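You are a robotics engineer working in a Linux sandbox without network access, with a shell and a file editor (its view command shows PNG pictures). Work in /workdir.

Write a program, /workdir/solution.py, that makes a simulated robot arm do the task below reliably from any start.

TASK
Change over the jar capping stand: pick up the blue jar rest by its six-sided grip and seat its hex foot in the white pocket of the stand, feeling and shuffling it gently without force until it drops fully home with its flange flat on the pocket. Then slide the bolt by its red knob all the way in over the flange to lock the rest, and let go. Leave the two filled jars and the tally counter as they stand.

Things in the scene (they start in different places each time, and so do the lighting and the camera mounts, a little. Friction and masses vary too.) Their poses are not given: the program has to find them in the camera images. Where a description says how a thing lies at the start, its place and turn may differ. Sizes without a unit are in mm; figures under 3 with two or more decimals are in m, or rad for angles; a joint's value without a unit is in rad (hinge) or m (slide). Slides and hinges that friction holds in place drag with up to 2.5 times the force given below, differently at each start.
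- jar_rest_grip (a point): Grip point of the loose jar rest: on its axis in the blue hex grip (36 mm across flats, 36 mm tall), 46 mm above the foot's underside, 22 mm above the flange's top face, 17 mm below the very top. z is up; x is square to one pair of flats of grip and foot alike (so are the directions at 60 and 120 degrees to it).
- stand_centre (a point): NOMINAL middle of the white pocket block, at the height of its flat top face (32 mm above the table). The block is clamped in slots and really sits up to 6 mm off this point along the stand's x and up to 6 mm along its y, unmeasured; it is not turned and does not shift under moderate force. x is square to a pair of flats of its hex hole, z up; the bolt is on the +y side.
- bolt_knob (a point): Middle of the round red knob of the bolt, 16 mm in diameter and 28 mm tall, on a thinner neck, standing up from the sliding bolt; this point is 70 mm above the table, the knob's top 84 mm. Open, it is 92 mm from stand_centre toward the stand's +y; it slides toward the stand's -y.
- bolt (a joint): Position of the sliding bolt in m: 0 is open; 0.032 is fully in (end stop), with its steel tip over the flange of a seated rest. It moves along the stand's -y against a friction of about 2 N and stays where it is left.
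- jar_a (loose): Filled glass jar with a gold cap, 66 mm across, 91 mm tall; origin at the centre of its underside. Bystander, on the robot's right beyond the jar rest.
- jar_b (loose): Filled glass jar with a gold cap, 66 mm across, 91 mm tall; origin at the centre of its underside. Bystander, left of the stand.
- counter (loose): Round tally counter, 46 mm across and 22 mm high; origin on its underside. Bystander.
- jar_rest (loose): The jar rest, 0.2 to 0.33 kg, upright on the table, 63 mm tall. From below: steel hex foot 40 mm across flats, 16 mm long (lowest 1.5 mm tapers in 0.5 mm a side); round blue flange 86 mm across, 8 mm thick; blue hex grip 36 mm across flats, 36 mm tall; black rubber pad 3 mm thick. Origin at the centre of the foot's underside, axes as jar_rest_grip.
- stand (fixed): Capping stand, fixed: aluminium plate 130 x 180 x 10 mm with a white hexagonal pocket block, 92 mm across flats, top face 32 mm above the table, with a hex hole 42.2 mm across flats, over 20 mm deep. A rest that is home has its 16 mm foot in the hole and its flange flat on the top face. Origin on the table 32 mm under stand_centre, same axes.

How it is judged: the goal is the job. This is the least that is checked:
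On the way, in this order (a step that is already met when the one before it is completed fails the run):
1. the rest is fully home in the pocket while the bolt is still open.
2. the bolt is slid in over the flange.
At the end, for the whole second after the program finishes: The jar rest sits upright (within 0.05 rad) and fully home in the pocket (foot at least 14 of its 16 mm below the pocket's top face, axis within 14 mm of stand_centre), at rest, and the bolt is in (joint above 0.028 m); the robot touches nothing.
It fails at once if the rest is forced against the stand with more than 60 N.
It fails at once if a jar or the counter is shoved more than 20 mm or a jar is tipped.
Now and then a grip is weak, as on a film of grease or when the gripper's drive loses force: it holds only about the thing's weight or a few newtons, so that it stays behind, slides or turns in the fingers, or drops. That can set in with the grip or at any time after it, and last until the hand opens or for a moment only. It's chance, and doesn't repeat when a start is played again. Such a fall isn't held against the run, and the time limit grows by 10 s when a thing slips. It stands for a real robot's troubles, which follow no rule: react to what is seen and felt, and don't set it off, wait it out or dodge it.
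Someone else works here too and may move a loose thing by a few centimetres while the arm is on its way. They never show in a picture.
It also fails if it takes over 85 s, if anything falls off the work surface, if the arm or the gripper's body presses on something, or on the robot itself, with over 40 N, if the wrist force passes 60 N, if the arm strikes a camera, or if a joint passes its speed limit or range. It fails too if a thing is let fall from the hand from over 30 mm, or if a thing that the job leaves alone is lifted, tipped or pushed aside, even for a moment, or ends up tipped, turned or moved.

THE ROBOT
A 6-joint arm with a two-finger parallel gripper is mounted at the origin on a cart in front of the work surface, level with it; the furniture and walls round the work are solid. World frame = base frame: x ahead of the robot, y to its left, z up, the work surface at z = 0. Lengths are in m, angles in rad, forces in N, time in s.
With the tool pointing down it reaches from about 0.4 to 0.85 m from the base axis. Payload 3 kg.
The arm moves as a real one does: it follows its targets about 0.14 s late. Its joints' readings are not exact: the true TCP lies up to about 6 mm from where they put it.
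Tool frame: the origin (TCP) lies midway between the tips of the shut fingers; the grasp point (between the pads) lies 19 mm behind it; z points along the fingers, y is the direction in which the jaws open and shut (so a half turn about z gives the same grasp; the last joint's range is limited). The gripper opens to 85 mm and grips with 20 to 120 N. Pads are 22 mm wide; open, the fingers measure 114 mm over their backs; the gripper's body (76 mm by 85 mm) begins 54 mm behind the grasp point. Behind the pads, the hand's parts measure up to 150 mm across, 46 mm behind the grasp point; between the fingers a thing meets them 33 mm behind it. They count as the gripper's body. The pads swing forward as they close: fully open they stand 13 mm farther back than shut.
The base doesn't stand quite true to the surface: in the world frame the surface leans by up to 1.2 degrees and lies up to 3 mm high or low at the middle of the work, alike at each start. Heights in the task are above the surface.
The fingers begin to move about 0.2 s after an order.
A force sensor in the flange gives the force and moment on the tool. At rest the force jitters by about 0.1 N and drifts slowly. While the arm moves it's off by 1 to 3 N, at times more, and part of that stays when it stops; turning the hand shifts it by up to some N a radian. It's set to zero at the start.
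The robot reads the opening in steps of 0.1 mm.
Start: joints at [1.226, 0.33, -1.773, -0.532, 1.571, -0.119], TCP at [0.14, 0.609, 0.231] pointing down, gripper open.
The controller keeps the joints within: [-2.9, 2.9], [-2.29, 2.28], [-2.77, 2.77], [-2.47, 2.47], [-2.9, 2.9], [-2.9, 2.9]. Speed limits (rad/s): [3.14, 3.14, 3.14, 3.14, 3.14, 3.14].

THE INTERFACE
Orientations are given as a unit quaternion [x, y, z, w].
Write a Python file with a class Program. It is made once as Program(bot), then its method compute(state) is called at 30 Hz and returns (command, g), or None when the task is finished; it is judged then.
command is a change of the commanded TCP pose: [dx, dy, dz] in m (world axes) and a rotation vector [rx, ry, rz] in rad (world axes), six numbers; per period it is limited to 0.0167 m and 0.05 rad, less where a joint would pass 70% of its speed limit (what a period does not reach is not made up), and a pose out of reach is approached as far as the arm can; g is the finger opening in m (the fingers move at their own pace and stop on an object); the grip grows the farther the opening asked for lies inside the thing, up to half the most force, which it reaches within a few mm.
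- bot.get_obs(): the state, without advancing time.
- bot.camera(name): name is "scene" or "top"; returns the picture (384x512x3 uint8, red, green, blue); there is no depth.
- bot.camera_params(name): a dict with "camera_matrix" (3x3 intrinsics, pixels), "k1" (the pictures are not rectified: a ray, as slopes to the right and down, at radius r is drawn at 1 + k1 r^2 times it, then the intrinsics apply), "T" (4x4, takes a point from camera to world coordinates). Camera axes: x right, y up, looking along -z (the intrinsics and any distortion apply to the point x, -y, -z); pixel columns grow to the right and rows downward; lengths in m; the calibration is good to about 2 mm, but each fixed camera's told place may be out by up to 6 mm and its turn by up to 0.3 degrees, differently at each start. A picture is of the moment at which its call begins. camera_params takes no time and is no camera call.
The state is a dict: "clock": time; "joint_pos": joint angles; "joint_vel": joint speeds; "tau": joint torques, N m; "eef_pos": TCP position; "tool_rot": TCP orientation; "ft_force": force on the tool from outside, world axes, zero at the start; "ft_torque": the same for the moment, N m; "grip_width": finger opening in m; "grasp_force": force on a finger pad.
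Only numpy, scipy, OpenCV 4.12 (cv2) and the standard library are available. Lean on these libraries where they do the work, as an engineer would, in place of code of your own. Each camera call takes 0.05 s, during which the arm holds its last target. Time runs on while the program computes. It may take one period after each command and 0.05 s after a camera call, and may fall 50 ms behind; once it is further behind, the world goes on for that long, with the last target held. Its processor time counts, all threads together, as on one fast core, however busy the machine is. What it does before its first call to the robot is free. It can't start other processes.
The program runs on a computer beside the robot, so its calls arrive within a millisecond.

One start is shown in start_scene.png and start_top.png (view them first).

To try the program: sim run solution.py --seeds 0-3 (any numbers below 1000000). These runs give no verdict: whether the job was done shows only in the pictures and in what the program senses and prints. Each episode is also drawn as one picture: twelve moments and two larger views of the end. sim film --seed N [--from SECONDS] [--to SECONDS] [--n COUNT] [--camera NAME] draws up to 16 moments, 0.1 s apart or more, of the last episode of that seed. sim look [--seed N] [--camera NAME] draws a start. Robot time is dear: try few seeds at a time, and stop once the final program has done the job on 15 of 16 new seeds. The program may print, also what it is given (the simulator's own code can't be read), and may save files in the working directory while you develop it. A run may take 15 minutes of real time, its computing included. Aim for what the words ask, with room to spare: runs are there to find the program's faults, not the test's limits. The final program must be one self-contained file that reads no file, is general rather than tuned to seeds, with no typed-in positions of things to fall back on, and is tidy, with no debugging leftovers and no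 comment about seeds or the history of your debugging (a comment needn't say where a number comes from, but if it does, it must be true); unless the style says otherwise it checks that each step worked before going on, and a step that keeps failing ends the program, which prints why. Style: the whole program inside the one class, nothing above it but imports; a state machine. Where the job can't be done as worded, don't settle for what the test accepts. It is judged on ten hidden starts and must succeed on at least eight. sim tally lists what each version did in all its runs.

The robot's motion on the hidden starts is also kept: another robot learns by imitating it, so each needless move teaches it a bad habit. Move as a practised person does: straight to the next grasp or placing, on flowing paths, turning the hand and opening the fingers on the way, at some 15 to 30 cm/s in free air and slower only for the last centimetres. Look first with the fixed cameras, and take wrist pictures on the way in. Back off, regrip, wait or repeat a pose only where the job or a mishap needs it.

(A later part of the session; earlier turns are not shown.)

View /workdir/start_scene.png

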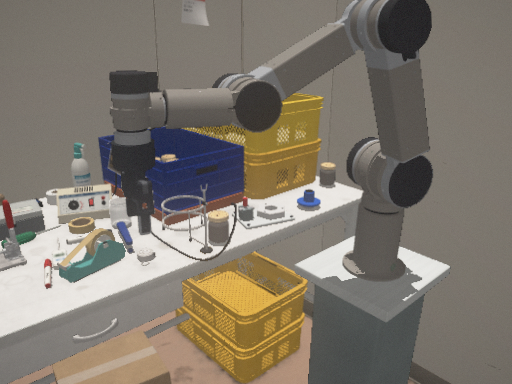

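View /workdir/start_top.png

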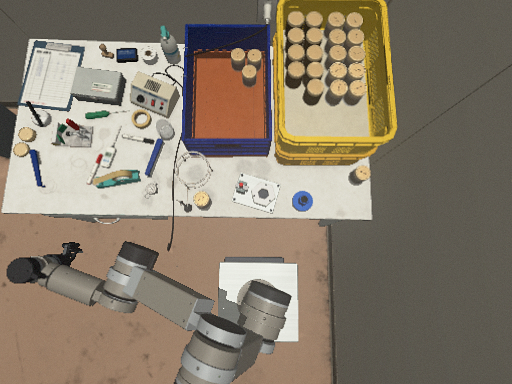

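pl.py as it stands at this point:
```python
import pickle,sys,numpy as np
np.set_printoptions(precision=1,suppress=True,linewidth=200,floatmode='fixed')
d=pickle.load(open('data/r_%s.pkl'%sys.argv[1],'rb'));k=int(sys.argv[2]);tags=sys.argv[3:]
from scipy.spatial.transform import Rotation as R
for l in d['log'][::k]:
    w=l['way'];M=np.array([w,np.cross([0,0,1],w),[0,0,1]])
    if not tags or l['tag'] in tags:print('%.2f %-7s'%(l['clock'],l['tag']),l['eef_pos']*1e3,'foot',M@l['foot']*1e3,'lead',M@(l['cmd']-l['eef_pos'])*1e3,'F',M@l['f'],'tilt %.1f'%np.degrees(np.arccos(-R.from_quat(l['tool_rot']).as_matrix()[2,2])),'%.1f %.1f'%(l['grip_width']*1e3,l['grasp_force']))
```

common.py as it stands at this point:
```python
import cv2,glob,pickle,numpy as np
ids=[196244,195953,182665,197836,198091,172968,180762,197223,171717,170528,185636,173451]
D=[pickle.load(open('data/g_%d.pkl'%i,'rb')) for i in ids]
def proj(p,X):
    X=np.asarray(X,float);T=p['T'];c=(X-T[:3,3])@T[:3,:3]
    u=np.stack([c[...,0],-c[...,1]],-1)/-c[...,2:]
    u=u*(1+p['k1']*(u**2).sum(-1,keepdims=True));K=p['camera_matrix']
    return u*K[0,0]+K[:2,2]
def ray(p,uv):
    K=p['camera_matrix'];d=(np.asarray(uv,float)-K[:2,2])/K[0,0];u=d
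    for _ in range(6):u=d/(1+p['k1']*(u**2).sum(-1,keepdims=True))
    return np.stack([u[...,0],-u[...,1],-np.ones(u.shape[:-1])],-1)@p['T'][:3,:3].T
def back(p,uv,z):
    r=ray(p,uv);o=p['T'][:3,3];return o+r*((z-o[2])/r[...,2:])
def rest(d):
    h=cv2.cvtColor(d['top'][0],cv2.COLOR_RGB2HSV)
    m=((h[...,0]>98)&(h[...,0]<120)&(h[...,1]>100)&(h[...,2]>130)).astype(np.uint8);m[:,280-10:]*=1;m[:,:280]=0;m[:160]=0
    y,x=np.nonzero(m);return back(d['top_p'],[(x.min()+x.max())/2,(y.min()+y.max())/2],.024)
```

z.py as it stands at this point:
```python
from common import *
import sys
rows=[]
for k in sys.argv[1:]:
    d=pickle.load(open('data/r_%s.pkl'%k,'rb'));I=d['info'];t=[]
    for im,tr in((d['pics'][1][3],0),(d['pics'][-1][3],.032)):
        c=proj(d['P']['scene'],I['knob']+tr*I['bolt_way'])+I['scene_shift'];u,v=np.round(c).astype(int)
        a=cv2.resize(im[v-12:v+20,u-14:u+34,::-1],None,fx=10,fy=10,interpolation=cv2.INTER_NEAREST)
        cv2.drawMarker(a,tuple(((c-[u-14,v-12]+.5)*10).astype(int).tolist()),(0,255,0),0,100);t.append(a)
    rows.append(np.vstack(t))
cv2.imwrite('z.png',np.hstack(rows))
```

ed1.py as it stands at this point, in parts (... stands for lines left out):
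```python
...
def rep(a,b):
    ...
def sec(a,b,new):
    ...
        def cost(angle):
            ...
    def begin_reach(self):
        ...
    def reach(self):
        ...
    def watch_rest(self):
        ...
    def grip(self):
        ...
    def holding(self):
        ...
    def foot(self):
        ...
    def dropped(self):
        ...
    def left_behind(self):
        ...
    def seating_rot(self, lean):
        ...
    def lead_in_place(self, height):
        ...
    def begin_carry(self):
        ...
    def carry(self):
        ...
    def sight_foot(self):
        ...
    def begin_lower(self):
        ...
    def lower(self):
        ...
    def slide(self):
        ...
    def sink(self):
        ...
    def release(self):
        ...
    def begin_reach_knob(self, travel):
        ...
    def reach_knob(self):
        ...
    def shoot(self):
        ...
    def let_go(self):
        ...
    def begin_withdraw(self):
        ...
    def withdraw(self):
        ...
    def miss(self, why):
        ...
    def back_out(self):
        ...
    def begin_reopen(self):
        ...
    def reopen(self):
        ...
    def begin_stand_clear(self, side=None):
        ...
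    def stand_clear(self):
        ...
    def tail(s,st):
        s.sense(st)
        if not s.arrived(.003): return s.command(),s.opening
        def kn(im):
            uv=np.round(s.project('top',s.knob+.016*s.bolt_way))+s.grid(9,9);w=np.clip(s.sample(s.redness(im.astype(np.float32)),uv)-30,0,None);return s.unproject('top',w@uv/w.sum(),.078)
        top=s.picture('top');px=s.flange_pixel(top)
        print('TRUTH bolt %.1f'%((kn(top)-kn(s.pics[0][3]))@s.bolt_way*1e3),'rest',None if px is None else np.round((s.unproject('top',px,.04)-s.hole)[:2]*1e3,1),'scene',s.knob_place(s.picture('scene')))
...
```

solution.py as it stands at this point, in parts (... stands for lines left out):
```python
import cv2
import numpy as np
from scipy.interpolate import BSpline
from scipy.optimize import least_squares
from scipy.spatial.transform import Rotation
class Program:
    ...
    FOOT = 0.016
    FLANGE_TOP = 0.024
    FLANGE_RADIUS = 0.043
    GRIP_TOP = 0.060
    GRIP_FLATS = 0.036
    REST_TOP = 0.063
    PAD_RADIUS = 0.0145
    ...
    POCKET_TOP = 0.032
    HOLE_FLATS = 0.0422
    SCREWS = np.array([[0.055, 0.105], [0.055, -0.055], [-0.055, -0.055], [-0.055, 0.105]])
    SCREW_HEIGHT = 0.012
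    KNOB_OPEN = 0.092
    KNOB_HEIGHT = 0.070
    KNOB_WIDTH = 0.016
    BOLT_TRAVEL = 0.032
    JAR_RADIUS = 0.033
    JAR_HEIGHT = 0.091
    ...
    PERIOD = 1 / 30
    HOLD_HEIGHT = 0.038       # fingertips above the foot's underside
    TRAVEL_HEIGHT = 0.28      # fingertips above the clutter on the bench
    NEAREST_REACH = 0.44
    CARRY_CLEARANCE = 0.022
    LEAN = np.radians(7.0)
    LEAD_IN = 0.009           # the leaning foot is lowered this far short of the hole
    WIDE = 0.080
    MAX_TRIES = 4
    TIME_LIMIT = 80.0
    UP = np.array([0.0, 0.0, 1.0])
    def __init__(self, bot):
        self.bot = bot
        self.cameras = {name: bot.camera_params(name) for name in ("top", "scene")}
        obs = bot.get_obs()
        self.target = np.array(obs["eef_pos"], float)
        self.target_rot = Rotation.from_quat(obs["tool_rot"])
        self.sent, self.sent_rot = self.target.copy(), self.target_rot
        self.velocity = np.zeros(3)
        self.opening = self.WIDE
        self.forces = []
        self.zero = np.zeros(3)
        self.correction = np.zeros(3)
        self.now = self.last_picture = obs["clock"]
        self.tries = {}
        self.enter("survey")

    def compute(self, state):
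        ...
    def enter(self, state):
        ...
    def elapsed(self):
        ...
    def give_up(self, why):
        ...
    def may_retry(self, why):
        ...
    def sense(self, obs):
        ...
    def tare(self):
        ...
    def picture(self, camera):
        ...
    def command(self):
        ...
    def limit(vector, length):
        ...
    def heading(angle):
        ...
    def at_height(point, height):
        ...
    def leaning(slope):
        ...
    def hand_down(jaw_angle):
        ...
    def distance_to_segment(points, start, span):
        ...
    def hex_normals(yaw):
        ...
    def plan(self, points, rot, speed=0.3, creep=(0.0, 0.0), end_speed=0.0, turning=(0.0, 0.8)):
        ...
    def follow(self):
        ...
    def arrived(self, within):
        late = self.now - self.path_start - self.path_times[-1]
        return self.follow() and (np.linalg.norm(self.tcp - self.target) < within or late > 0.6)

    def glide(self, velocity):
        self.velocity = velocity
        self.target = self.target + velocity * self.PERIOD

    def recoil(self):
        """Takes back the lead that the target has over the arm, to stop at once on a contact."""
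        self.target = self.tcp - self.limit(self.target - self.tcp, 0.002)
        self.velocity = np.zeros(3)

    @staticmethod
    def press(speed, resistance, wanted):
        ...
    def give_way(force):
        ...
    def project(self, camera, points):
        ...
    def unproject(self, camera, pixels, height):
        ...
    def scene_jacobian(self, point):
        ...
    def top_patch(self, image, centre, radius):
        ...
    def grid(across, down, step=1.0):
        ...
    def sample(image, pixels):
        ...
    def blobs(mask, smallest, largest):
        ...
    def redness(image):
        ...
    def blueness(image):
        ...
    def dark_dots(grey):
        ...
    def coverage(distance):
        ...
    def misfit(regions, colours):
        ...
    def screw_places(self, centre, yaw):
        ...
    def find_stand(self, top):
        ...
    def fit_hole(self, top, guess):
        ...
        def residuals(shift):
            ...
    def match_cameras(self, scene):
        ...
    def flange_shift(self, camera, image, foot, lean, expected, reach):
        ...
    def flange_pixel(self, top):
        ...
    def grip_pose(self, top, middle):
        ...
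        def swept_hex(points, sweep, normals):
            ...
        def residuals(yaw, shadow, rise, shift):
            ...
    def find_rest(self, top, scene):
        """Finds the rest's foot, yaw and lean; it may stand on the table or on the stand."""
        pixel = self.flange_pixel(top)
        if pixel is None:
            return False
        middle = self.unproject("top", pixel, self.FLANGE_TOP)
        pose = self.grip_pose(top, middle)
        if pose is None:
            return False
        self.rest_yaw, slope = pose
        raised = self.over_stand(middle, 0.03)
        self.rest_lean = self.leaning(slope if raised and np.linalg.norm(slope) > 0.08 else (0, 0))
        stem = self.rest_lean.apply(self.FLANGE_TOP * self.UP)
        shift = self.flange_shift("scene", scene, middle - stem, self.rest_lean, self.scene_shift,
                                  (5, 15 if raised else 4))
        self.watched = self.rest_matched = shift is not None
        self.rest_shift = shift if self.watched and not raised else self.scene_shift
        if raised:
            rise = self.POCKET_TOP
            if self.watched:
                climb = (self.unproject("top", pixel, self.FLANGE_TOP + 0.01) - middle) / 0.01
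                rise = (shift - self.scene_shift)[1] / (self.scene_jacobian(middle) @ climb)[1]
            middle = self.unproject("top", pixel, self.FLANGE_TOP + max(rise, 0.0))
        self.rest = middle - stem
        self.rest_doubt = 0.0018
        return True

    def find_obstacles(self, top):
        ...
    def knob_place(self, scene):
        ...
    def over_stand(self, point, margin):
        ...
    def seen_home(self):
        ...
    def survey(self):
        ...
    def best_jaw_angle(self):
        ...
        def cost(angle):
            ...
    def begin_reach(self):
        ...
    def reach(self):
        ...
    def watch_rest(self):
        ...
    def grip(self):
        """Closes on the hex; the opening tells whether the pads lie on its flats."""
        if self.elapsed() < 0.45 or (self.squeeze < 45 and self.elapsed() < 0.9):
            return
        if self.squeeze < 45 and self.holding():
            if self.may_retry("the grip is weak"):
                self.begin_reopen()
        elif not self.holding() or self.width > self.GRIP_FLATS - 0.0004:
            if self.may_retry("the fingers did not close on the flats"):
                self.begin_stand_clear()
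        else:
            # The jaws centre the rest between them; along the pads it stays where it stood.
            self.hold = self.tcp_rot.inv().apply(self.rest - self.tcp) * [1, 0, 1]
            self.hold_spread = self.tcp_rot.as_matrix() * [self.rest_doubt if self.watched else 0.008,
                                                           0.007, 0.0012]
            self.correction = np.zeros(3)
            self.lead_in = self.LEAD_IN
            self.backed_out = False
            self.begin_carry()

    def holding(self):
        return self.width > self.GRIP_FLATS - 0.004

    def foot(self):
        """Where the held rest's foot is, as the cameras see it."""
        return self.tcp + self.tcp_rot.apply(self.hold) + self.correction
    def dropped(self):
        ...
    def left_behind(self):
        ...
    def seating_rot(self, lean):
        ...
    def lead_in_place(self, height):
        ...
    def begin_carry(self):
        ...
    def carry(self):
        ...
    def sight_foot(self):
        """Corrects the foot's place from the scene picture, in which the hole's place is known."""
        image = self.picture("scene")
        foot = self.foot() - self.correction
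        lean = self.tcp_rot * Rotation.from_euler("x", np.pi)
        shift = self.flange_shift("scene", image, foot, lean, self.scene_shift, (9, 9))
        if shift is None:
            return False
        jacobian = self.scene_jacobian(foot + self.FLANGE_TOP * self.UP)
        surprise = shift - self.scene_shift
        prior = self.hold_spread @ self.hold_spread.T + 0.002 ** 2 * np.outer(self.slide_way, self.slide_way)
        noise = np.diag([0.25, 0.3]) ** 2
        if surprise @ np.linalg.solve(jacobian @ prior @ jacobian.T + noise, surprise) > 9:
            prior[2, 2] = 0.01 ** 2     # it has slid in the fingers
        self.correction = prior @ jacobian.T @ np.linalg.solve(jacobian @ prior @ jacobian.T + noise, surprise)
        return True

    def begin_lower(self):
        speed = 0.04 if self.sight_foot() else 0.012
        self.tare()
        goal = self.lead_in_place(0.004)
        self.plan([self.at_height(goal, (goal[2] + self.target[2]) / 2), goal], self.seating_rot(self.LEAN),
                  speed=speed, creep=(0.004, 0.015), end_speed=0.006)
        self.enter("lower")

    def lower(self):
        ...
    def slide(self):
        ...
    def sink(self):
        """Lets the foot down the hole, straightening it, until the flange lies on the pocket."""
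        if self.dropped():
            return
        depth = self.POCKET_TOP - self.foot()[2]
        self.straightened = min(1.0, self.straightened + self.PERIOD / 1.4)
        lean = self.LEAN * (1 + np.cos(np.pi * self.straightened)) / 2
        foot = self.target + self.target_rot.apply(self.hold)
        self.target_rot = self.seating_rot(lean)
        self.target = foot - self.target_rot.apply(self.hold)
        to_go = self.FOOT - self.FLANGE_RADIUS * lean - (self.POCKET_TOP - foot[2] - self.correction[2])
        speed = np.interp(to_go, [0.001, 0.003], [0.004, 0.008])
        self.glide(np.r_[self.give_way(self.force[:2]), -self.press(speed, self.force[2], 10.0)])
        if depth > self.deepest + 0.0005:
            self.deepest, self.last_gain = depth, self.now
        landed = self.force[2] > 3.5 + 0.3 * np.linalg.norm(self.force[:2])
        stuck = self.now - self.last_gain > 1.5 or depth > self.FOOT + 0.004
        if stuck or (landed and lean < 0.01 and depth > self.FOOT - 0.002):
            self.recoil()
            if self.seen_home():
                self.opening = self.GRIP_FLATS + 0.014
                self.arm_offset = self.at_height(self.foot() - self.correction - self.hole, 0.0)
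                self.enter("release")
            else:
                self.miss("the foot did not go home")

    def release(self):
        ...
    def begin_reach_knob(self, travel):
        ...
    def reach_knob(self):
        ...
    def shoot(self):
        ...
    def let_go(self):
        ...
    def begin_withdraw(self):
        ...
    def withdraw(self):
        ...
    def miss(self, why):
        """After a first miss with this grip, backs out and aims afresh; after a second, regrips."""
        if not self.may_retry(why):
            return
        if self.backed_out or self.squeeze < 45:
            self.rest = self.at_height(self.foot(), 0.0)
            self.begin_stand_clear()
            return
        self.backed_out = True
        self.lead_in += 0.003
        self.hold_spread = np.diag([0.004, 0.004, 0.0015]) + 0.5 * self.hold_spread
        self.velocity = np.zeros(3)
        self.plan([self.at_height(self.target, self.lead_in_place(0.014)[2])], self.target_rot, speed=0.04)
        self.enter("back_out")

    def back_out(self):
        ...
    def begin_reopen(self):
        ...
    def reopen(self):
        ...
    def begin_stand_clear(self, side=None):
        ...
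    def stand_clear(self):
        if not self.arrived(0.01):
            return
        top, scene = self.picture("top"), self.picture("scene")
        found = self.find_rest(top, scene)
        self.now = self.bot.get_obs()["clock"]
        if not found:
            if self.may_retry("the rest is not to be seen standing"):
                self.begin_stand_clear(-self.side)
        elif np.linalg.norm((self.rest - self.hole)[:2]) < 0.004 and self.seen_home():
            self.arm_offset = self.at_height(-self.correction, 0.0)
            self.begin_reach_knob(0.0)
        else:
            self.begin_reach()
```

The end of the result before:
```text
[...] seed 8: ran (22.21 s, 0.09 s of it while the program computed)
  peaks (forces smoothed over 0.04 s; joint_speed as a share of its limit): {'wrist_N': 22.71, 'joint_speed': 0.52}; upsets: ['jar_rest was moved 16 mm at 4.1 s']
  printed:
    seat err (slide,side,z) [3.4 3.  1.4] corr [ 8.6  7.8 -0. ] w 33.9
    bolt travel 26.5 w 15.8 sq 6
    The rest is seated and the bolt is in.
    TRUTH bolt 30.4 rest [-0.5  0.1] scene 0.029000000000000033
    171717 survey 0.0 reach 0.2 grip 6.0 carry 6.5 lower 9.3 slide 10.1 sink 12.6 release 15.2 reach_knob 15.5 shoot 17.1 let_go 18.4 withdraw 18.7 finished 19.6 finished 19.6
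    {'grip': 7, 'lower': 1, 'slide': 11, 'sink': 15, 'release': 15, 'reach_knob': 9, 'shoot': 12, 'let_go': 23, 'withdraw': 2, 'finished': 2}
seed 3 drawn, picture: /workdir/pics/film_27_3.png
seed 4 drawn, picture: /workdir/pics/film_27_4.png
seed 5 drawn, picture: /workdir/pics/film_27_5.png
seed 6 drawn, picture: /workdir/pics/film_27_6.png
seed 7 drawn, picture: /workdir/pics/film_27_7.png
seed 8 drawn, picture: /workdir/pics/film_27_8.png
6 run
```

```bash
cd /workdir; python3 pl.py 180762 1 shoot let_go withdraw | tail -50 | cut -c1-35,62-170; python3 pl.py 180762 3 slide sink release| cut -c1-13,35-170; cat > z.py <<'E'
from common import *
import sys
rows=[]
for k in sys.argv[1:]:
    d=pickle.load(open('data/r_%s.pkl'%k,'rb'));I=d['info'];t=[];w=I['bolt_way'];x=np.cross([0,0,1],w)
    tops=[p[3] for p in d['pics'] if p[0]=='top']
    for im,tr in((tops[0],0),(tops[-1],.032)):
        A,B=np.meshgrid(np.arange(-.04,.08,.00033),np.arange(.035,-.035,-.00033))
        X=I['knob']+(tr+A[...,None])*w+B[...,None]*x+[0,0,.012];uv=proj(d['P']['top'],X).astype(np.float32)
        a=cv2.remap(im[...,::-1],uv[...,0],uv[...,1],cv2.INTER_CUBIC);cv2.drawMarker(a,(121,106),(0,255,0),0,100);t.append(a)
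    rows.append(np.vstack(t))
cv2.imwrite('z.png',np.vstack([np.hstack(rows[:3]),np.hstack(rows[3:])]))
E
python3 z.py 197836 198091 172968 180762 197223 171717
```

View /workdir/z.png

```text
14.81 shoot   [431.7 121.7  64.8] fad [-4.9  0.7  1.9] F [ 4.2 -0.9 -6.8] tilt 0.2 15.8 3.7
14.84 shoot   [431.8 120.9  65.0] fad [-4.6  0.7  1.6] F [ 5.0  0.0 -7.5] tilt 0.2 15.8 3.8
14.88 shoot   [431.9 120.2  65.2] fad [-4.1  0.7  1.3] F [ 5.9  1.0 -6.5] tilt 0.2 15.8 3.8
14.91 shoot   [431.9 119.5  65.3] fad [-3.8  0.8  1.1] F [ 6.3  1.4 -6.0] tilt 0.2 15.8 3.8
14.94 shoot   [431.9 118.9  65.3] fad [-3.5  0.8  1.0] F [ 6.5  1.7 -4.9] tilt 0.2 15.8 3.9
14.97 shoot   [431.8 118.4  65.2] fad [-3.3  0.9  1.1] F [ 6.5  1.6 -2.1] tilt 0.2 15.8 4.2
15.01 shoot   [431.8 117.9  65.1] fad [-3.2  1.0  1.1] F [5.9 1.3 1.4] tilt 0.3 15.8 4.5
15.04 shoot   [431.8 117.5  65.2] fad [-3.1  1.1  1.1] F [5.8 1.8 2.5] tilt 0.2 15.8 4.4
15.07 shoot   [431.7 117.0  65.2] fad [-3.0  1.2  1.1] F [5.7 1.7 1.5] tilt 0.2 15.8 4.3
15.11 shoot   [431.6 116.6  65.2] fad [-3.0  1.2  1.1] F [5.2 0.2 0.7] tilt 0.2 15.8 4.3
15.14 shoot   [431.6 116.2  65.2] fad [-3.0  1.2  1.1] F [ 4.7 -1.1  0.5] tilt 0.2 15.8 4.3
15.18 shoot   [431.5 115.7  65.3] fad [-2.9  1.1  1.0] F [ 4.0 -1.9 -0.7] tilt 0.2 15.8 4.1
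15.21 shoot   [431.4 115.2  65.3] fad [-2.8  1.0  0.9] F [ 3.1 -2.9 -3.9] tilt 0.2 15.8 3.8
15.24 shoot   [431.3 114.6  65.4] fad [-2.7  0.8  0.7] F [ 2.4 -4.3 -6.7] tilt 0.2 15.8 3.7
15.28 shoot   [431.2 114.1  65.5] fad [-2.7  0.7  0.5] F [ 2.7 -4.2 -7.9] tilt 0.2 15.8 3.7
15.31 shoot   [431.2 113.6  65.6] fad [-2.5  0.6  0.2] F [ 2.7 -3.4 -8.1] tilt 0.2 15.8 3.7
15.34 shoot   [431.2 113.3  65.7] fad [-2.6  0.7 -0.0] F [ 6.0 -4.7 -8.3] tilt 0.1 15.8 5.7
15.38 shoot   [431.2 113.3  65.7] fad [-2.7  0.7 -0.2] F [ 9.9 -7.3 -9.4] tilt 0.1 15.8 6.0
15.41 let_go  [431.2 113.2  65.8] fad [-2.6  0.6 -0.3] F [ 11.3  -9.0 -10.9] tilt 0.1 15.8 7.3
15.44 let_go  [431.2 113.1  65.8] fad [-2.6  0.6 -0.3] F [ 13.2 -10.4 -12.8] tilt 0.2 15.8 8.1
15.47 let_go  [431.1 113.1  65.9] fad [-2.6  0.6 -0.4] F [ 14.3 -11.3 -14.7] tilt 0.2 15.8 8.8
15.51 let_go  [431.1 113.1  65.9] fad [-2.5  0.6 -0.4] F [ 14.8 -12.2 -16.3] tilt 0.2 15.8 9.2
15.54 let_go  [431.1 113.1  65.9] fad [-2.5  0.5 -0.4] F [ 15.1 -12.8 -17.4] tilt 0.2 15.8 9.4
15.57 let_go  [431.1 113.0  65.9] fad [-2.5  0.5 -0.4] F [ 15.5 -13.2 -18.1] tilt 0.2 15.8 9.6
15.61 let_go  [431.4 112.5  66.2] fad [-1.9  0.6 -0.6] F [ 7.9 -7.4 -9.2] tilt 0.2 19.3 0.0
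15.64 let_go  [431.8 112.0  66.5] fad [-1.3  0.7 -1.0] F [ 0.5 -1.0  0.3] tilt 0.2 24.2 0.0
15.68 withdraw [432.0 111.7  66.6] ead [-0.9  0.7  0.3] F [ 0.7 -0.7  0.5] tilt 0.2 25.9 0.0
15.71 withdraw [432.0 111.5  66.6] ead [-0.7  0.7  2.0] F [ 0.8 -0.8  0.3] tilt 0.2 26.0 0.0
15.74 withdraw [432.1 111.3  66.6] ead [-0.4  0.6  4.3] F [ 1.0 -1.0  0.1] tilt 0.1 26.0 0.0
15.78 withdraw [432.2 111.2  66.9] ead [-0.2  0.7  6.9] F [ 0.9 -1.1 -0.4] tilt 0.2 26.0 0.0
15.81 withdraw [432.9 111.1  68.3] ead [0.2 1.2 9.2] F [ 0.0 -1.1 -0.8] tilt 0.4 26.0 0.0
15.84 withdraw [433.2 111.1  69.9] ead [ 0.4  1.4 11.9] F [-0.5 -1.1 -0.5] tilt 0.5 26.0 0.0
15.88 withdraw [432.7 111.0  71.3] ead [ 0.4  0.9 15.5] F [-0.3 -0.8 -0.7] tilt 0.4 26.0 0.0
15.91 withdraw [432.0 110.9  73.2] ead [ 0.2  0.1 19.3] F [-0.1 -0.6 -1.3] tilt 0.2 26.0 0.0
15.94 withdraw [431.3 110.9  75.7] ead [ 0.1 -0.6 23.0] F [ 0.1 -0.3 -1.2] tilt 0.2 26.0 0.0
15.97 withdraw [430.4 110.8  78.8] ead [-0.1 -1.5 25.8] F [ 0.2 -0.2 -0.7] tilt 0.1 26.0 0.0
16.01 withdraw [429.4 110.7  82.4] ead [-0.3 -2.4 27.6] F [ 0.2 -0.3 -0.8] tilt 0.1 26.0 0.0
16.04 withdraw [429.1 110.7  86.9] ead [-0.4 -2.8 28.0] F [ 0.4  0.4 -0.7] tilt 0.1 26.0 0.0
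16.07 withdraw [429.1 110.7  92.0] ead [-0.3 -2.8 27.3] F [ 0.5  0.6 -0.0] tilt 0.1 26.0 0.0
16.11 withdraw [429.3 110.7  97.3] ead [-0.2 -2.7 25.9] F [ 0.3 -0.0  0.6] tilt 0.1 26.0 0.0
16.14 withdraw [429.4 110.7 102.5] ead [-0.1 -2.6 24.0] F [0.2 0.0 0.5] tilt 0.1 26.0 0.0
16.18 withdraw [429.5 110.7 107.5] ead [ 0.0 -2.5 21.9] F [-0.0  0.1  0.1] tilt 0.1 26.0 0.0
16.21 withdraw [429.6 110.8 112.2] ead [ 0.1 -2.5 19.6] F [-0.3  0.0  0.1] tilt 0.1 26.0 0.0
16.24 withdraw [429.6 110.8 116.5] ead [ 0.1 -2.5 17.3] F [-0.3  0.2  0.2] tilt 0.1 26.0 0.0
16.27 withdraw [429.7 110.8 120.3] ead [ 0.2 -2.5 14.8] F [-0.3 -0.1 -0.3] tilt 0.1 26.0 0.0
16.31 withdraw [429.7 110.8 123.7] ead [ 0.2 -2.5 12.3] F [-0.2 -0.1 -0.6] tilt 0.1 26.0 0.0
16.34 withdraw [429.7 110.8 126.6] ead [ 0.2 -2.5  9.8] F [-0.0  0.3 -0.3] tilt 0.1 26.0 0.0
16.38 withdraw [429.7 110.8 129.0] ead [ 0.2 -2.5  7.5] F [-0.0  0.0 -0.1] tilt 0.1 26.0 0.0
16.41 withdraw [429.7 110.8 130.9] ead [ 0.2 -2.5  5.5] F [ 0.0 -0.5 -0.4] tilt 0.1 26.0 0.0
16.44 withdraw [429.8 110.8 132.4] ead [ 0.3 -2.4  4.0] F [ 0.1 -0.7  0.1] tilt 0.1 26.0 0.0
7.79 slide   oot [-9.6 -1.8  6.0] lead [ 0.5  1.6 -2.5] F [ 0.2 -0.2 -0.0] tilt 7.1 34.7 60.2
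7.89 slide   oot [-9.6 -1.8  5.2] lead [ 0.5  1.7 -2.4] F [ 1.0 -0.1  0.1] tilt 7.1 34.7 60.2
7.99 slide   oot [-9.6 -1.9  4.6] lead [ 1.1  1.8 -2.4] F [0.7 0.1 0.3] tilt 7.1 34.7 60.2
8.09 slide   oot [-9.3 -1.6  3.9] lead [ 1.6  1.5 -2.2] F [ 0.3 -0.3  0.7] tilt 7.1 34.7 60.2
8.19 slide   oot [-8.3 -0.9  2.9] lead [ 1.5  0.9 -1.8] F [0.3 0.6 0.3] tilt 7.0 34.7 60.2
8.29 slide   oot [-7.5 -0.7  2.2] lead [ 1.4  0.6 -1.7] F [ 0.1 -0.1 -0.5] tilt 7.0 34.7 60.2
8.39 slide   oot [-6.6 -0.5  1.6] lead [ 1.3  0.5 -1.7] F [ 0.4  0.2 -0.2] tilt 7.0 34.7 60.2
8.49 slide   oot [-5.8 -0.5  0.9] lead [ 1.3  0.4 -1.6] F [0.4 0.1 0.0] tilt 7.0 34.7 60.2
8.59 slide   oot [-4.9 -0.4  0.3] lead [ 1.3  0.4 -1.6] F [ 0.4 -0.1  0.4] tilt 7.0 34.7 60.2
8.69 slide   oot [-4.1 -0.4 -0.3] lead [ 1.3  0.3 -1.6] F [0.6 0.1 0.2] tilt 7.0 34.7 60.2
8.79 slide   oot [-3.3 -0.3 -0.9] lead [ 1.2  0.3 -1.5] F [ 0.4 -0.0  0.3] tilt 7.0 34.7 60.2
8.89 slide   oot [-2.5 -0.3 -1.5] lead [ 1.2  0.3 -1.5] F [0.1 0.5 0.3] tilt 7.0 34.7 60.2
8.99 slide   oot [-1.7 -0.3 -2.1] lead [ 1.2  0.3 -1.6] F [ 0.4 -0.1  0.0] tilt 7.0 34.7 60.2
9.09 slide   oot [-0.9 -0.3 -2.7] lead [ 1.2  0.3 -1.6] F [ 0.0 -0.3 -0.1] tilt 7.0 34.7 60.2
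9.19 sink    oot [-0.3 -0.3 -3.2] lead [ 1.1  0.3 -1.7] F [-1.2  0.3  0.1] tilt 7.1 34.7 60.2
9.29 sink    oot [-0.3 -0.3 -3.6] lead [ 0.7  0.3 -2.0] F [-4.4  0.2  1.2] tilt 7.1 34.7 60.3
9.39 sink    oot [-0.2 -0.3 -4.2] lead [-0.2  0.4 -2.0] F [-7.1  0.0  1.9] tilt 7.1 34.7 60.4
9.49 sink    oot [-0.2 -0.0 -4.7] lead [-1.5  0.2 -2.1] F [-9.6 -0.6  2.9] tilt 7.1 34.7 60.6
9.59 sink    oot [-0.3  0.0 -4.8] lead [-2.7  0.1 -2.5] F [-8.3 -0.9  2.7] tilt 7.0 34.7 60.5
9.69 sink    oot [-0.3  0.1 -5.4] lead [-3.5  0.0 -2.5] F [-6.4 -0.4  2.2] tilt 6.5 34.7 60.5
9.79 sink    oot [-0.4  1.5 -7.5] lead [-4.3 -1.7 -1.0] F [-9.5 -8.6  5.0] tilt 5.8 34.7 60.8
9.89 sink    oot [-0.5  1.7 -9.4] lead [-4.8 -2.6  0.5] F [ -7.7 -11.2   4.5] tilt 5.0 34.7 60.8
9.99 sink    oot [ -0.5   1.4 -10.5] lead [-5.2 -3.3  1.1] F [-4.8 -9.1  3.0] tilt 4.1 34.7 60.6
10.09 sink   foot [ -0.5   1.2 -11.7] lead [-5.5 -3.8  1.6] F [-2.0 -5.8  2.3] tilt 3.3 34.7 60.5
10.19 sink   foot [ -0.4   1.0 -12.8] lead [-5.6 -3.8  2.1] F [-0.8 -2.4  1.2] tilt 2.5 34.7 60.4
10.29 sink   foot [ -1.0   0.0 -13.1] lead [-4.7 -2.8  1.6] F [ 0.7  0.3 -0.7] tilt 1.6 34.7 60.4
10.39 sink   foot [ -2.1  -1.1 -12.9] lead [-3.3 -1.5  0.6] F [4.7 5.4 0.9] tilt 1.0 34.7 60.7
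10.49 sink   foot [ -2.2  -1.1 -13.3] lead [-2.4 -0.7  0.4] F [7.7 7.4 2.5] tilt 0.5 34.7 60.8
10.59 sink   foot [ -2.1  -1.0 -13.6] lead [-1.5 -0.0  0.1] F [7.0 6.5 2.3] tilt 0.2 34.7 60.8
10.69 sink   foot [ -2.1  -1.1 -13.6] lead [-0.7  0.9 -0.4] F [7.2 8.0 2.6] tilt 0.1 34.7 60.8
10.79 sink   foot [ -2.1  -1.1 -13.6] lead [-0.2  1.7 -0.8] F [6.5 8.4 2.6] tilt 0.1 34.7 60.8
10.89 sink   foot [ -2.1  -1.3 -13.5] lead [ 0.4  2.7 -1.3] F [6.3 8.2 0.4] tilt 0.1 34.6 60.3
10.99 sink   foot [ -2.0  -1.1 -13.0] lead [ 0.7  3.3 -2.2] F [ 4.3  6.5 -1.8] tilt 0.1 34.6 60.4
11.09 sink   foot [ -2.0  -1.0 -12.4] lead [ 0.8  3.6 -3.2] F [ 2.8  3.9 -1.2] tilt 0.3 34.6 60.5
11.19 sink   foot [ -1.7  -0.5 -12.5] lead [ 0.6  3.2 -3.5] F [ 0.5  0.0 -0.2] tilt 0.4 34.6 60.7
11.29 sink   foot [ -1.5   0.9 -13.7] lead [ 0.4  1.9 -2.7] F [ 0.4 -0.1 -0.1] tilt 0.3 34.6 60.6
11.39 sink   foot [ -1.0   1.4 -14.7] lead [ 0.0  1.4 -2.1] F [ 1.1 -0.9  0.3] tilt 0.2 34.6 60.6
11.49 sink   foot [ -1.0   1.6 -15.3] lead [ 0.1  1.1 -1.9] F [ 1.4 -3.5  1.2] tilt 0.2 34.6 60.6
11.59 sink   foot [ -0.9   1.7 -15.8] lead [ 0.1  0.6 -1.7] F [ 0.7 -4.9  1.3] tilt 0.2 34.7 60.7
11.69 sink   foot [ -0.9   1.6 -16.1] lead [-0.2 -0.1  1.6] F [ 1.7 -5.8  8.6] tilt 0.2 34.7 61.7
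11.84 releasefoot [ -0.9   1.4 -16.3] lead [-0.2 -0.0  1.8] F [ 1.6 -4.4 14.6] tilt 0.2 34.7 62.4
11.94 releasefoot [ -0.8   1.8 -16.0] lead [-0.3 -0.4  1.5] F [-3.8 -8.9  4.6] tilt 0.1 34.7 61.1
```

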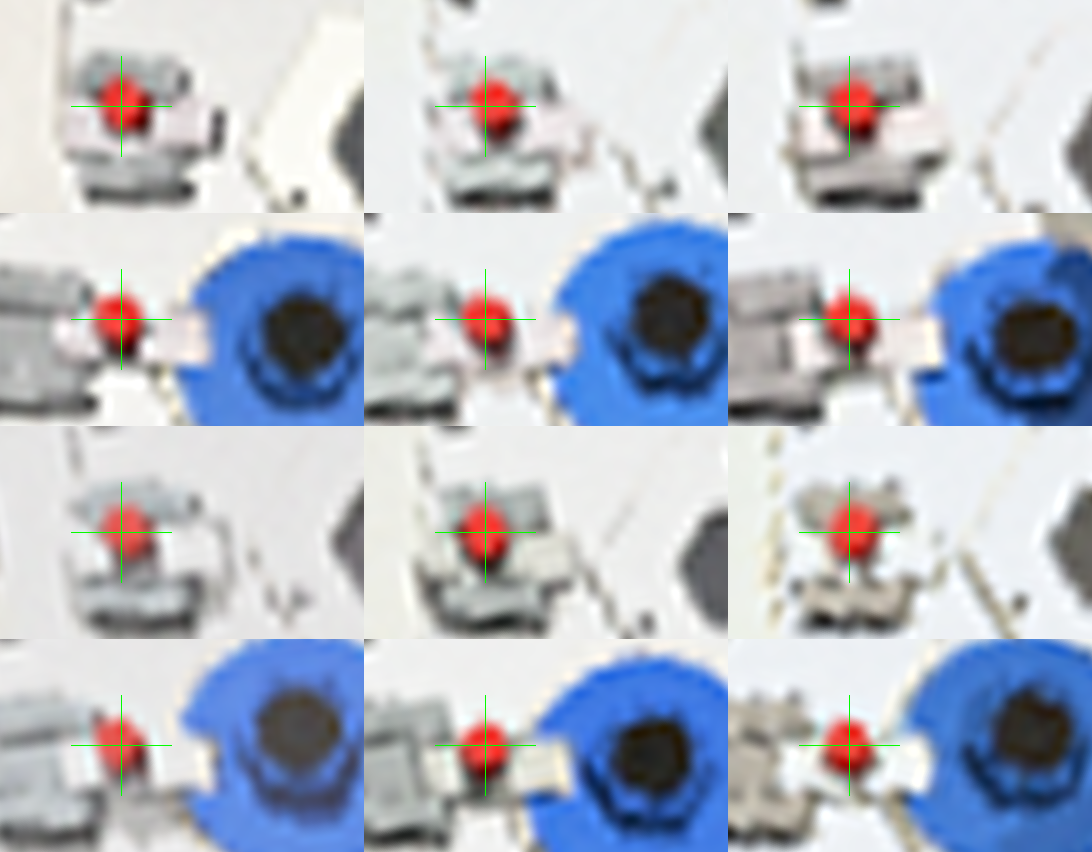

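```bash
cd /workdir; cat > edlib.py <<'E'
s=open('solution.py').read()
def rep(a,b):
    global s
    assert s.count(a)==1,(s.count(a),a);s=s.replace(a,b)
def sec(a,b,new):
    global s
    i=s.index(a);j=s.index(b,i) if b else len(s);s=s[:i]+new+s[j:]
def save(): open('solution.py','w').write(s)
E
cat > ed2.py <<'E'
from edlib import *
sec("            # The jaws centre the rest","    def holding",'''            self.note_hold()
            self.begin_carry()

    def note_hold(self):
        """Notes where the rest sits in the hand, and the unknowns that may put its foot elsewhere.

        The jaws centre the rest between them; along the pads it stays where it stood. Each
        unknown is a column: what one standard deviation of it does to the arm's place as the
        cameras see it, and to the rest's place in the hand.
        """
        self.hold = self.tcp_rot.inv().apply(self.rest - self.tcp) * [1, 0, 1]
        pads, jaws, _ = self.tcp_rot.as_matrix().T
        pads_at_stand = self.seating_rot(0.0).apply([1, 0, 0])
        none = np.zeros(3)
        unknowns = [(0.005 * pads, 0.005 * pads_at_stand),    # arm against camera, along the pads
                    (0.006 * jaws, none),                     # the same along the jaws
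                    (0.0018 * pads, none),                    # the change in these on the way over
                    (0.0018 * jaws, none),
                    (none, (self.rest_doubt if self.watched else 0.008) * pads_at_stand),
                    (none, 0.0012 * self.UP)]
        self.arm_spread, self.hand_spread = np.transpose(unknowns, (1, 2, 0))
        self.correction = np.zeros(3)
        self.lead_in = self.LEAD_IN
        self.backed_out = False

''')
sec("        prior = self.hold_spread @","    def begin_lower",'''        spread = self.hand_spread - self.arm_spread
        effect, noise = jacobian @ spread, np.diag([0.25, 0.3]) ** 2
        if surprise @ np.linalg.solve(effect @ effect.T + noise, surprise) > 9:
            spread[2, -1] = 0.01     # it has slid in the fingers
            effect = jacobian @ spread
        estimate = effect.T @ np.linalg.solve(effect @ effect.T + noise, surprise)
        self.correction = spread @ estimate
        self.arm_offset = self.at_height(self.arm_spread @ estimate, 0.0)
        return True

''')
rep("self.rest_doubt = 0.0018","self.rest_doubt = 0.001")
rep("        self.zero = np.zeros(3)\n        self.correction = np.zeros(3)\n","        self.zero = np.zeros(3)\n        self.arm_offset = np.zeros(3)\n")
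rep("self.arm_offset = self.at_height(self.foot() - self.correction - self.hole, 0.0)","self.arm_offset = self.at_height(self.arm_offset + self.foot() - self.hole, 0.0)")
rep("            self.arm_offset = self.at_height(-self.correction, 0.0)\n","")
rep("        self.hold_spread = np.diag([0.004, 0.004, 0.0015]) + 0.5 * self.hold_spread\n","        self.arm_spread[:, 2:4] *= 3\n")
rep("""            self.velocity = np.zeros(3)
            self.opening = self.KNOB_WIDTH + 0.010""","""            self.recoil(0.001)
            self.opening = self.KNOB_WIDTH + 0.010""")
rep("def recoil(self):","def recoil(self, back=0.002):")
rep("self.limit(self.target - self.tcp, 0.002)","self.limit(self.target - self.tcp, back)")
save()
d=open('dbg.txt').read()
d=d.replace("print('TRUTH bolt %.1f'%((kn(top)-kn(s.pics[0][3]))","print('TRUTH bolt %.1f'%((kn(top)-s.knob)").replace(",.078)",",.080)")
d=d.replace("    def picture(s,n):","""    def find_rest(s,a,b):
        r=super().find_rest(a,b)
        if r and s.now>1: print('found rel hole',np.round((s.rest-s.hole*[1,1,0])*1e3,1),'lean',np.round(np.degrees(s.rest_lean.as_rotvec()),1),'yaw rel %.0f'%((np.degrees(s.rest_yaw-s.stand_yaw)+30)%60-30),s.watched)
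        return r
    def picture(s,n):""")
open('dbg.txt','w').write(d)
E
python3 ed2.py
cat > hack.txt <<'E'
Dbg=Program
MODES=__MODES__
class Program(Dbg):
    done=False
    def best_jaw_angle(s):
        m=MODES.get(s.key,'')
        return super().best_jaw_angle()+(np.radians(float(m[3:])) if m.startswith('yaw') and not s.tries else 0)
    def sight_foot(s):
        r=super().sight_foot();m=MODES.get(s.key,'')
        if m.startswith('side') and not s.tries: s.correction=s.correction+float(m[4:])*1e-3*np.cross(s.UP,s.slide_way)
        if m.startswith('fwd') and not s.tries: s.correction=s.correction-float(m[3:])*1e-3*s.slide_way
        return r
    def hack(s,st):
        m=MODES.get(s.key,'')
        if s.done or not hasattr(s,'hold'): return
        dist=np.linalg.norm((s.foot()-s.hole)[:2])
        if (m=='behind' and s.state=='carry') or (m.startswith('at') and s.state=='carry' and dist<float(m[2:])*1e-3) or (m==s.state and s.elapsed()>.1):
            s.done=True;s.loose=s.now+(.7 if m=='behind' else .4);s.loose_w=.039;print('HACK',m,s.now)
E
cat > mk.sh <<'E'
python3 - "$1" <<'P'
import sys
ids=[196244,195953,182665,197836,198091,172968,180762,197223,171717,170528,185636,173451]
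m={ids[k]:v for k,v in eval(sys.argv[1]).items()}
open('hk.py','w').write(open('solution.py').read()+open('dbg.txt').read()+open('hack.txt').read().replace('__MODES__',repr(m)))
P
E
sh mk.sh "{6:'yaw22',7:'at110',9:'lower',10:'behind',11:'side7'}"; sim run hk.py --seeds 6-7; sim run hk.py --seeds 9-11
```

```text
seed 6: ran (24.0 s, 0.15 s of it while the program computed)
  peaks (forces smoothed over 0.04 s; joint_speed as a share of its limit): {'wrist_N': 21.24, 'joint_speed': 0.52}
  printed:
    5.2 s: the fingers did not close on the flats; trying again
    found rel hole [ -21.1 -285.5    0. ] lean [0. 0. 0.] yaw rel -25 True
    seat err (slide,side,z) [-0.6  1.1  0. ] corr [ 1.1 -3.7  0.8] w 34.6
    bolt travel 32.9 w 15.8 sq 7
    The rest is seated and the bolt is in.
    TRUTH bolt 31.0 rest [-1.1 -0.5] scene 0.029750000000000037
    180762 survey 0.0 reach 0.2 grip 4.7 stand_clear 5.2 reach 7.4 grip 9.6 carry 10.2 lower 11.9 slide 12.6 sink 14.1 release 16.6 reach_knob 16.8 shoot 18.4 let_go 20.2 withdraw 20.5 finished 21.4 finished 21.4
    {'grip': 13, 'stand_clear': 18, 'lower': 1, 'slide': 1, 'sink': 17, 'release': 15, 'reach_knob': 5, 'shoot': 17, 'let_go': 22, 'withdraw': 1, 'finished': 2}
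seed 7: ran (18.25 s, 0.08 s of it while the program computed)
  peaks (forces smoothed over 0.04 s; joint_speed as a share of its limit): {'wrist_N': 9.06, 'joint_speed': 0.23}
  printed:
    HACK at110 6.2333
    6.9 s: the rest slipped out of the fingers; trying again
    9.0 s: the rest is not to be seen standing; trying again
    11.2 s: the rest is not to be seen standing; trying again
    13.4 s: the rest is not to be seen standing; trying again
    Stopped: the rest is not to be seen standing, 4 times
    TRUTH bolt -0.4 rest None scene 5.204170427930421e-18
    197223 survey 0.0 reach 0.2 grip 4.8 carry 5.3 lower 6.8 stand_clear 6.9 stand_clear 9.0 stand_clear 11.2 stand_clear 13.4 finished 15.6 finished 15.6
    {'grip': 10, 'lower': 1, 'stand_clear': 3, 'finished': 2}
seed 6 drawn, picture: /workdir/pics/film_29_6.png
seed 7 drawn, picture: /workdir/pics/film_29_7.png
2 run
seed 9: ran (39.73 s, 0.16 s of it while the program computed)
  peaks (forces smoothed over 0.04 s; joint_speed as a share of its limit): {'wrist_N': 27.46, 'joint_speed': 0.5}; upsets: ['jar_rest was moved 22 mm at 3.5 s']
  printed:
    HACK lower 7.15
    12.8 s: the foot did not find the hole; trying again
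    19.0 s: the foot did not find the hole; trying again
    found rel hole [ 16.4 -18.7  33.4] lean [0. 0. 0.] yaw rel 0 True
    seat err (slide,side,z) [ 2.8 -1.2  2.1] corr [1.8 1.2 0.3] w 34.2
    bolt travel 35.1 w 15.8 sq 6
    The rest is seated and the bolt is in.
    TRUTH bolt 32.4 rest [ 0.8 -0.6] scene 0.030000000000000037
    170528 survey 0.0 reach 0.2 reach 3.7 grip 4.9 carry 5.4 lower 7.0 slide 7.7 back_out 12.8 lower 13.2 slide 13.9 stand_clear 19.0 reach 21.0 grip 23.1 carry 23.6 lower 24.4 slide 25.0 sink 28.5 release 32.0 reach_knob 32.2 shoot 33.8 let_go 35.9 withdraw 36.2 finished 37.1 finished 37.1
    {'grip': 9, 'lower': 4, 'slide': 26, 'back_out': 14, 'stand_clear': 10, 'sink': 29, 'release': 30, 'reach_knob': 22, 'shoot': 13, 'let_go': 15, 'withdraw': 2, 'finished': 2}
seed 10: ran (23.08 s, 0.08 s of it while the program computed)
  peaks (forces smoothed over 0.04 s; joint_speed as a share of its limit): {'wrist_N': 20.96, 'joint_speed': 0.52}
  printed:
    HACK behind 5.5333
    6.5 s: the rest slipped out of the fingers; trying again
    seat err (slide,side,z) [0.2 1.8 0.2] corr [-0.3  1.1 -0.4] w 34.6
    bolt travel 33.4 w 15.8 sq 7
    The rest is seated and the bolt is in.
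    TRUTH bolt 32.6 rest [-0.6  0.3] scene 0.032750000000000036
    185636 survey 0.0 reach 0.2 grip 5.0 carry 5.5 reopen 6.5 reach 7.0 grip 8.6 carry 9.2 lower 10.8 slide 11.5 sink 13.0 release 15.7 reach_knob 15.9 shoot 17.5 let_go 19.3 withdraw 19.6 finished 20.4 finished 20.4
    {'grip': 8, 'reopen': 2, 'lower': 1, 'slide': 5, 'sink': 15, 'release': 16, 'reach_knob': 5, 'shoot': 16, 'let_go': 22, 'withdraw': 2, 'finished': 2}
seed 11: ran (24.67 s, 0.1 s of it while the program computed)
  peaks (forces smoothed over 0.04 s; joint_speed as a share of its limit): {'wrist_N': 18.75, 'joint_speed': 0.5}
  printed:
    12.0 s: the foot did not find the hole; trying again
    seat err (slide,side,z) [-2.  -0.3  0.8] corr [ 0.  -0.3  0. ] w 34.5
    bolt travel 26.9 w 15.8 sq 7
    The rest is seated and the bolt is in.
    TRUTH bolt 30.1 rest [ 0.5 -0.8] scene 0.02875000000000003
    173451 survey 0.0 reach 0.2 grip 4.5 carry 5.0 lower 6.3 slide 7.0 back_out 12.0 lower 12.5 slide 13.3 sink 15.4 release 17.5 reach_knob 17.7 shoot 19.3 let_go 20.8 withdraw 21.1 finished 22.0 finished 22.0
    {'grip': 7, 'lower': 1, 'slide': 17, 'back_out': 8, 'sink': 14, 'release': 19, 'reach_knob': 18, 'shoot': 13, 'let_go': 19, 'withdraw': 2, 'finished': 2}
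seed 9 drawn, picture: /workdir/pics/film_32_9.png
seed 10 drawn, picture: /workdir/pics/film_32_10.png
seed 11 drawn, picture: /workdir/pics/film_32_11.png
3 run
```

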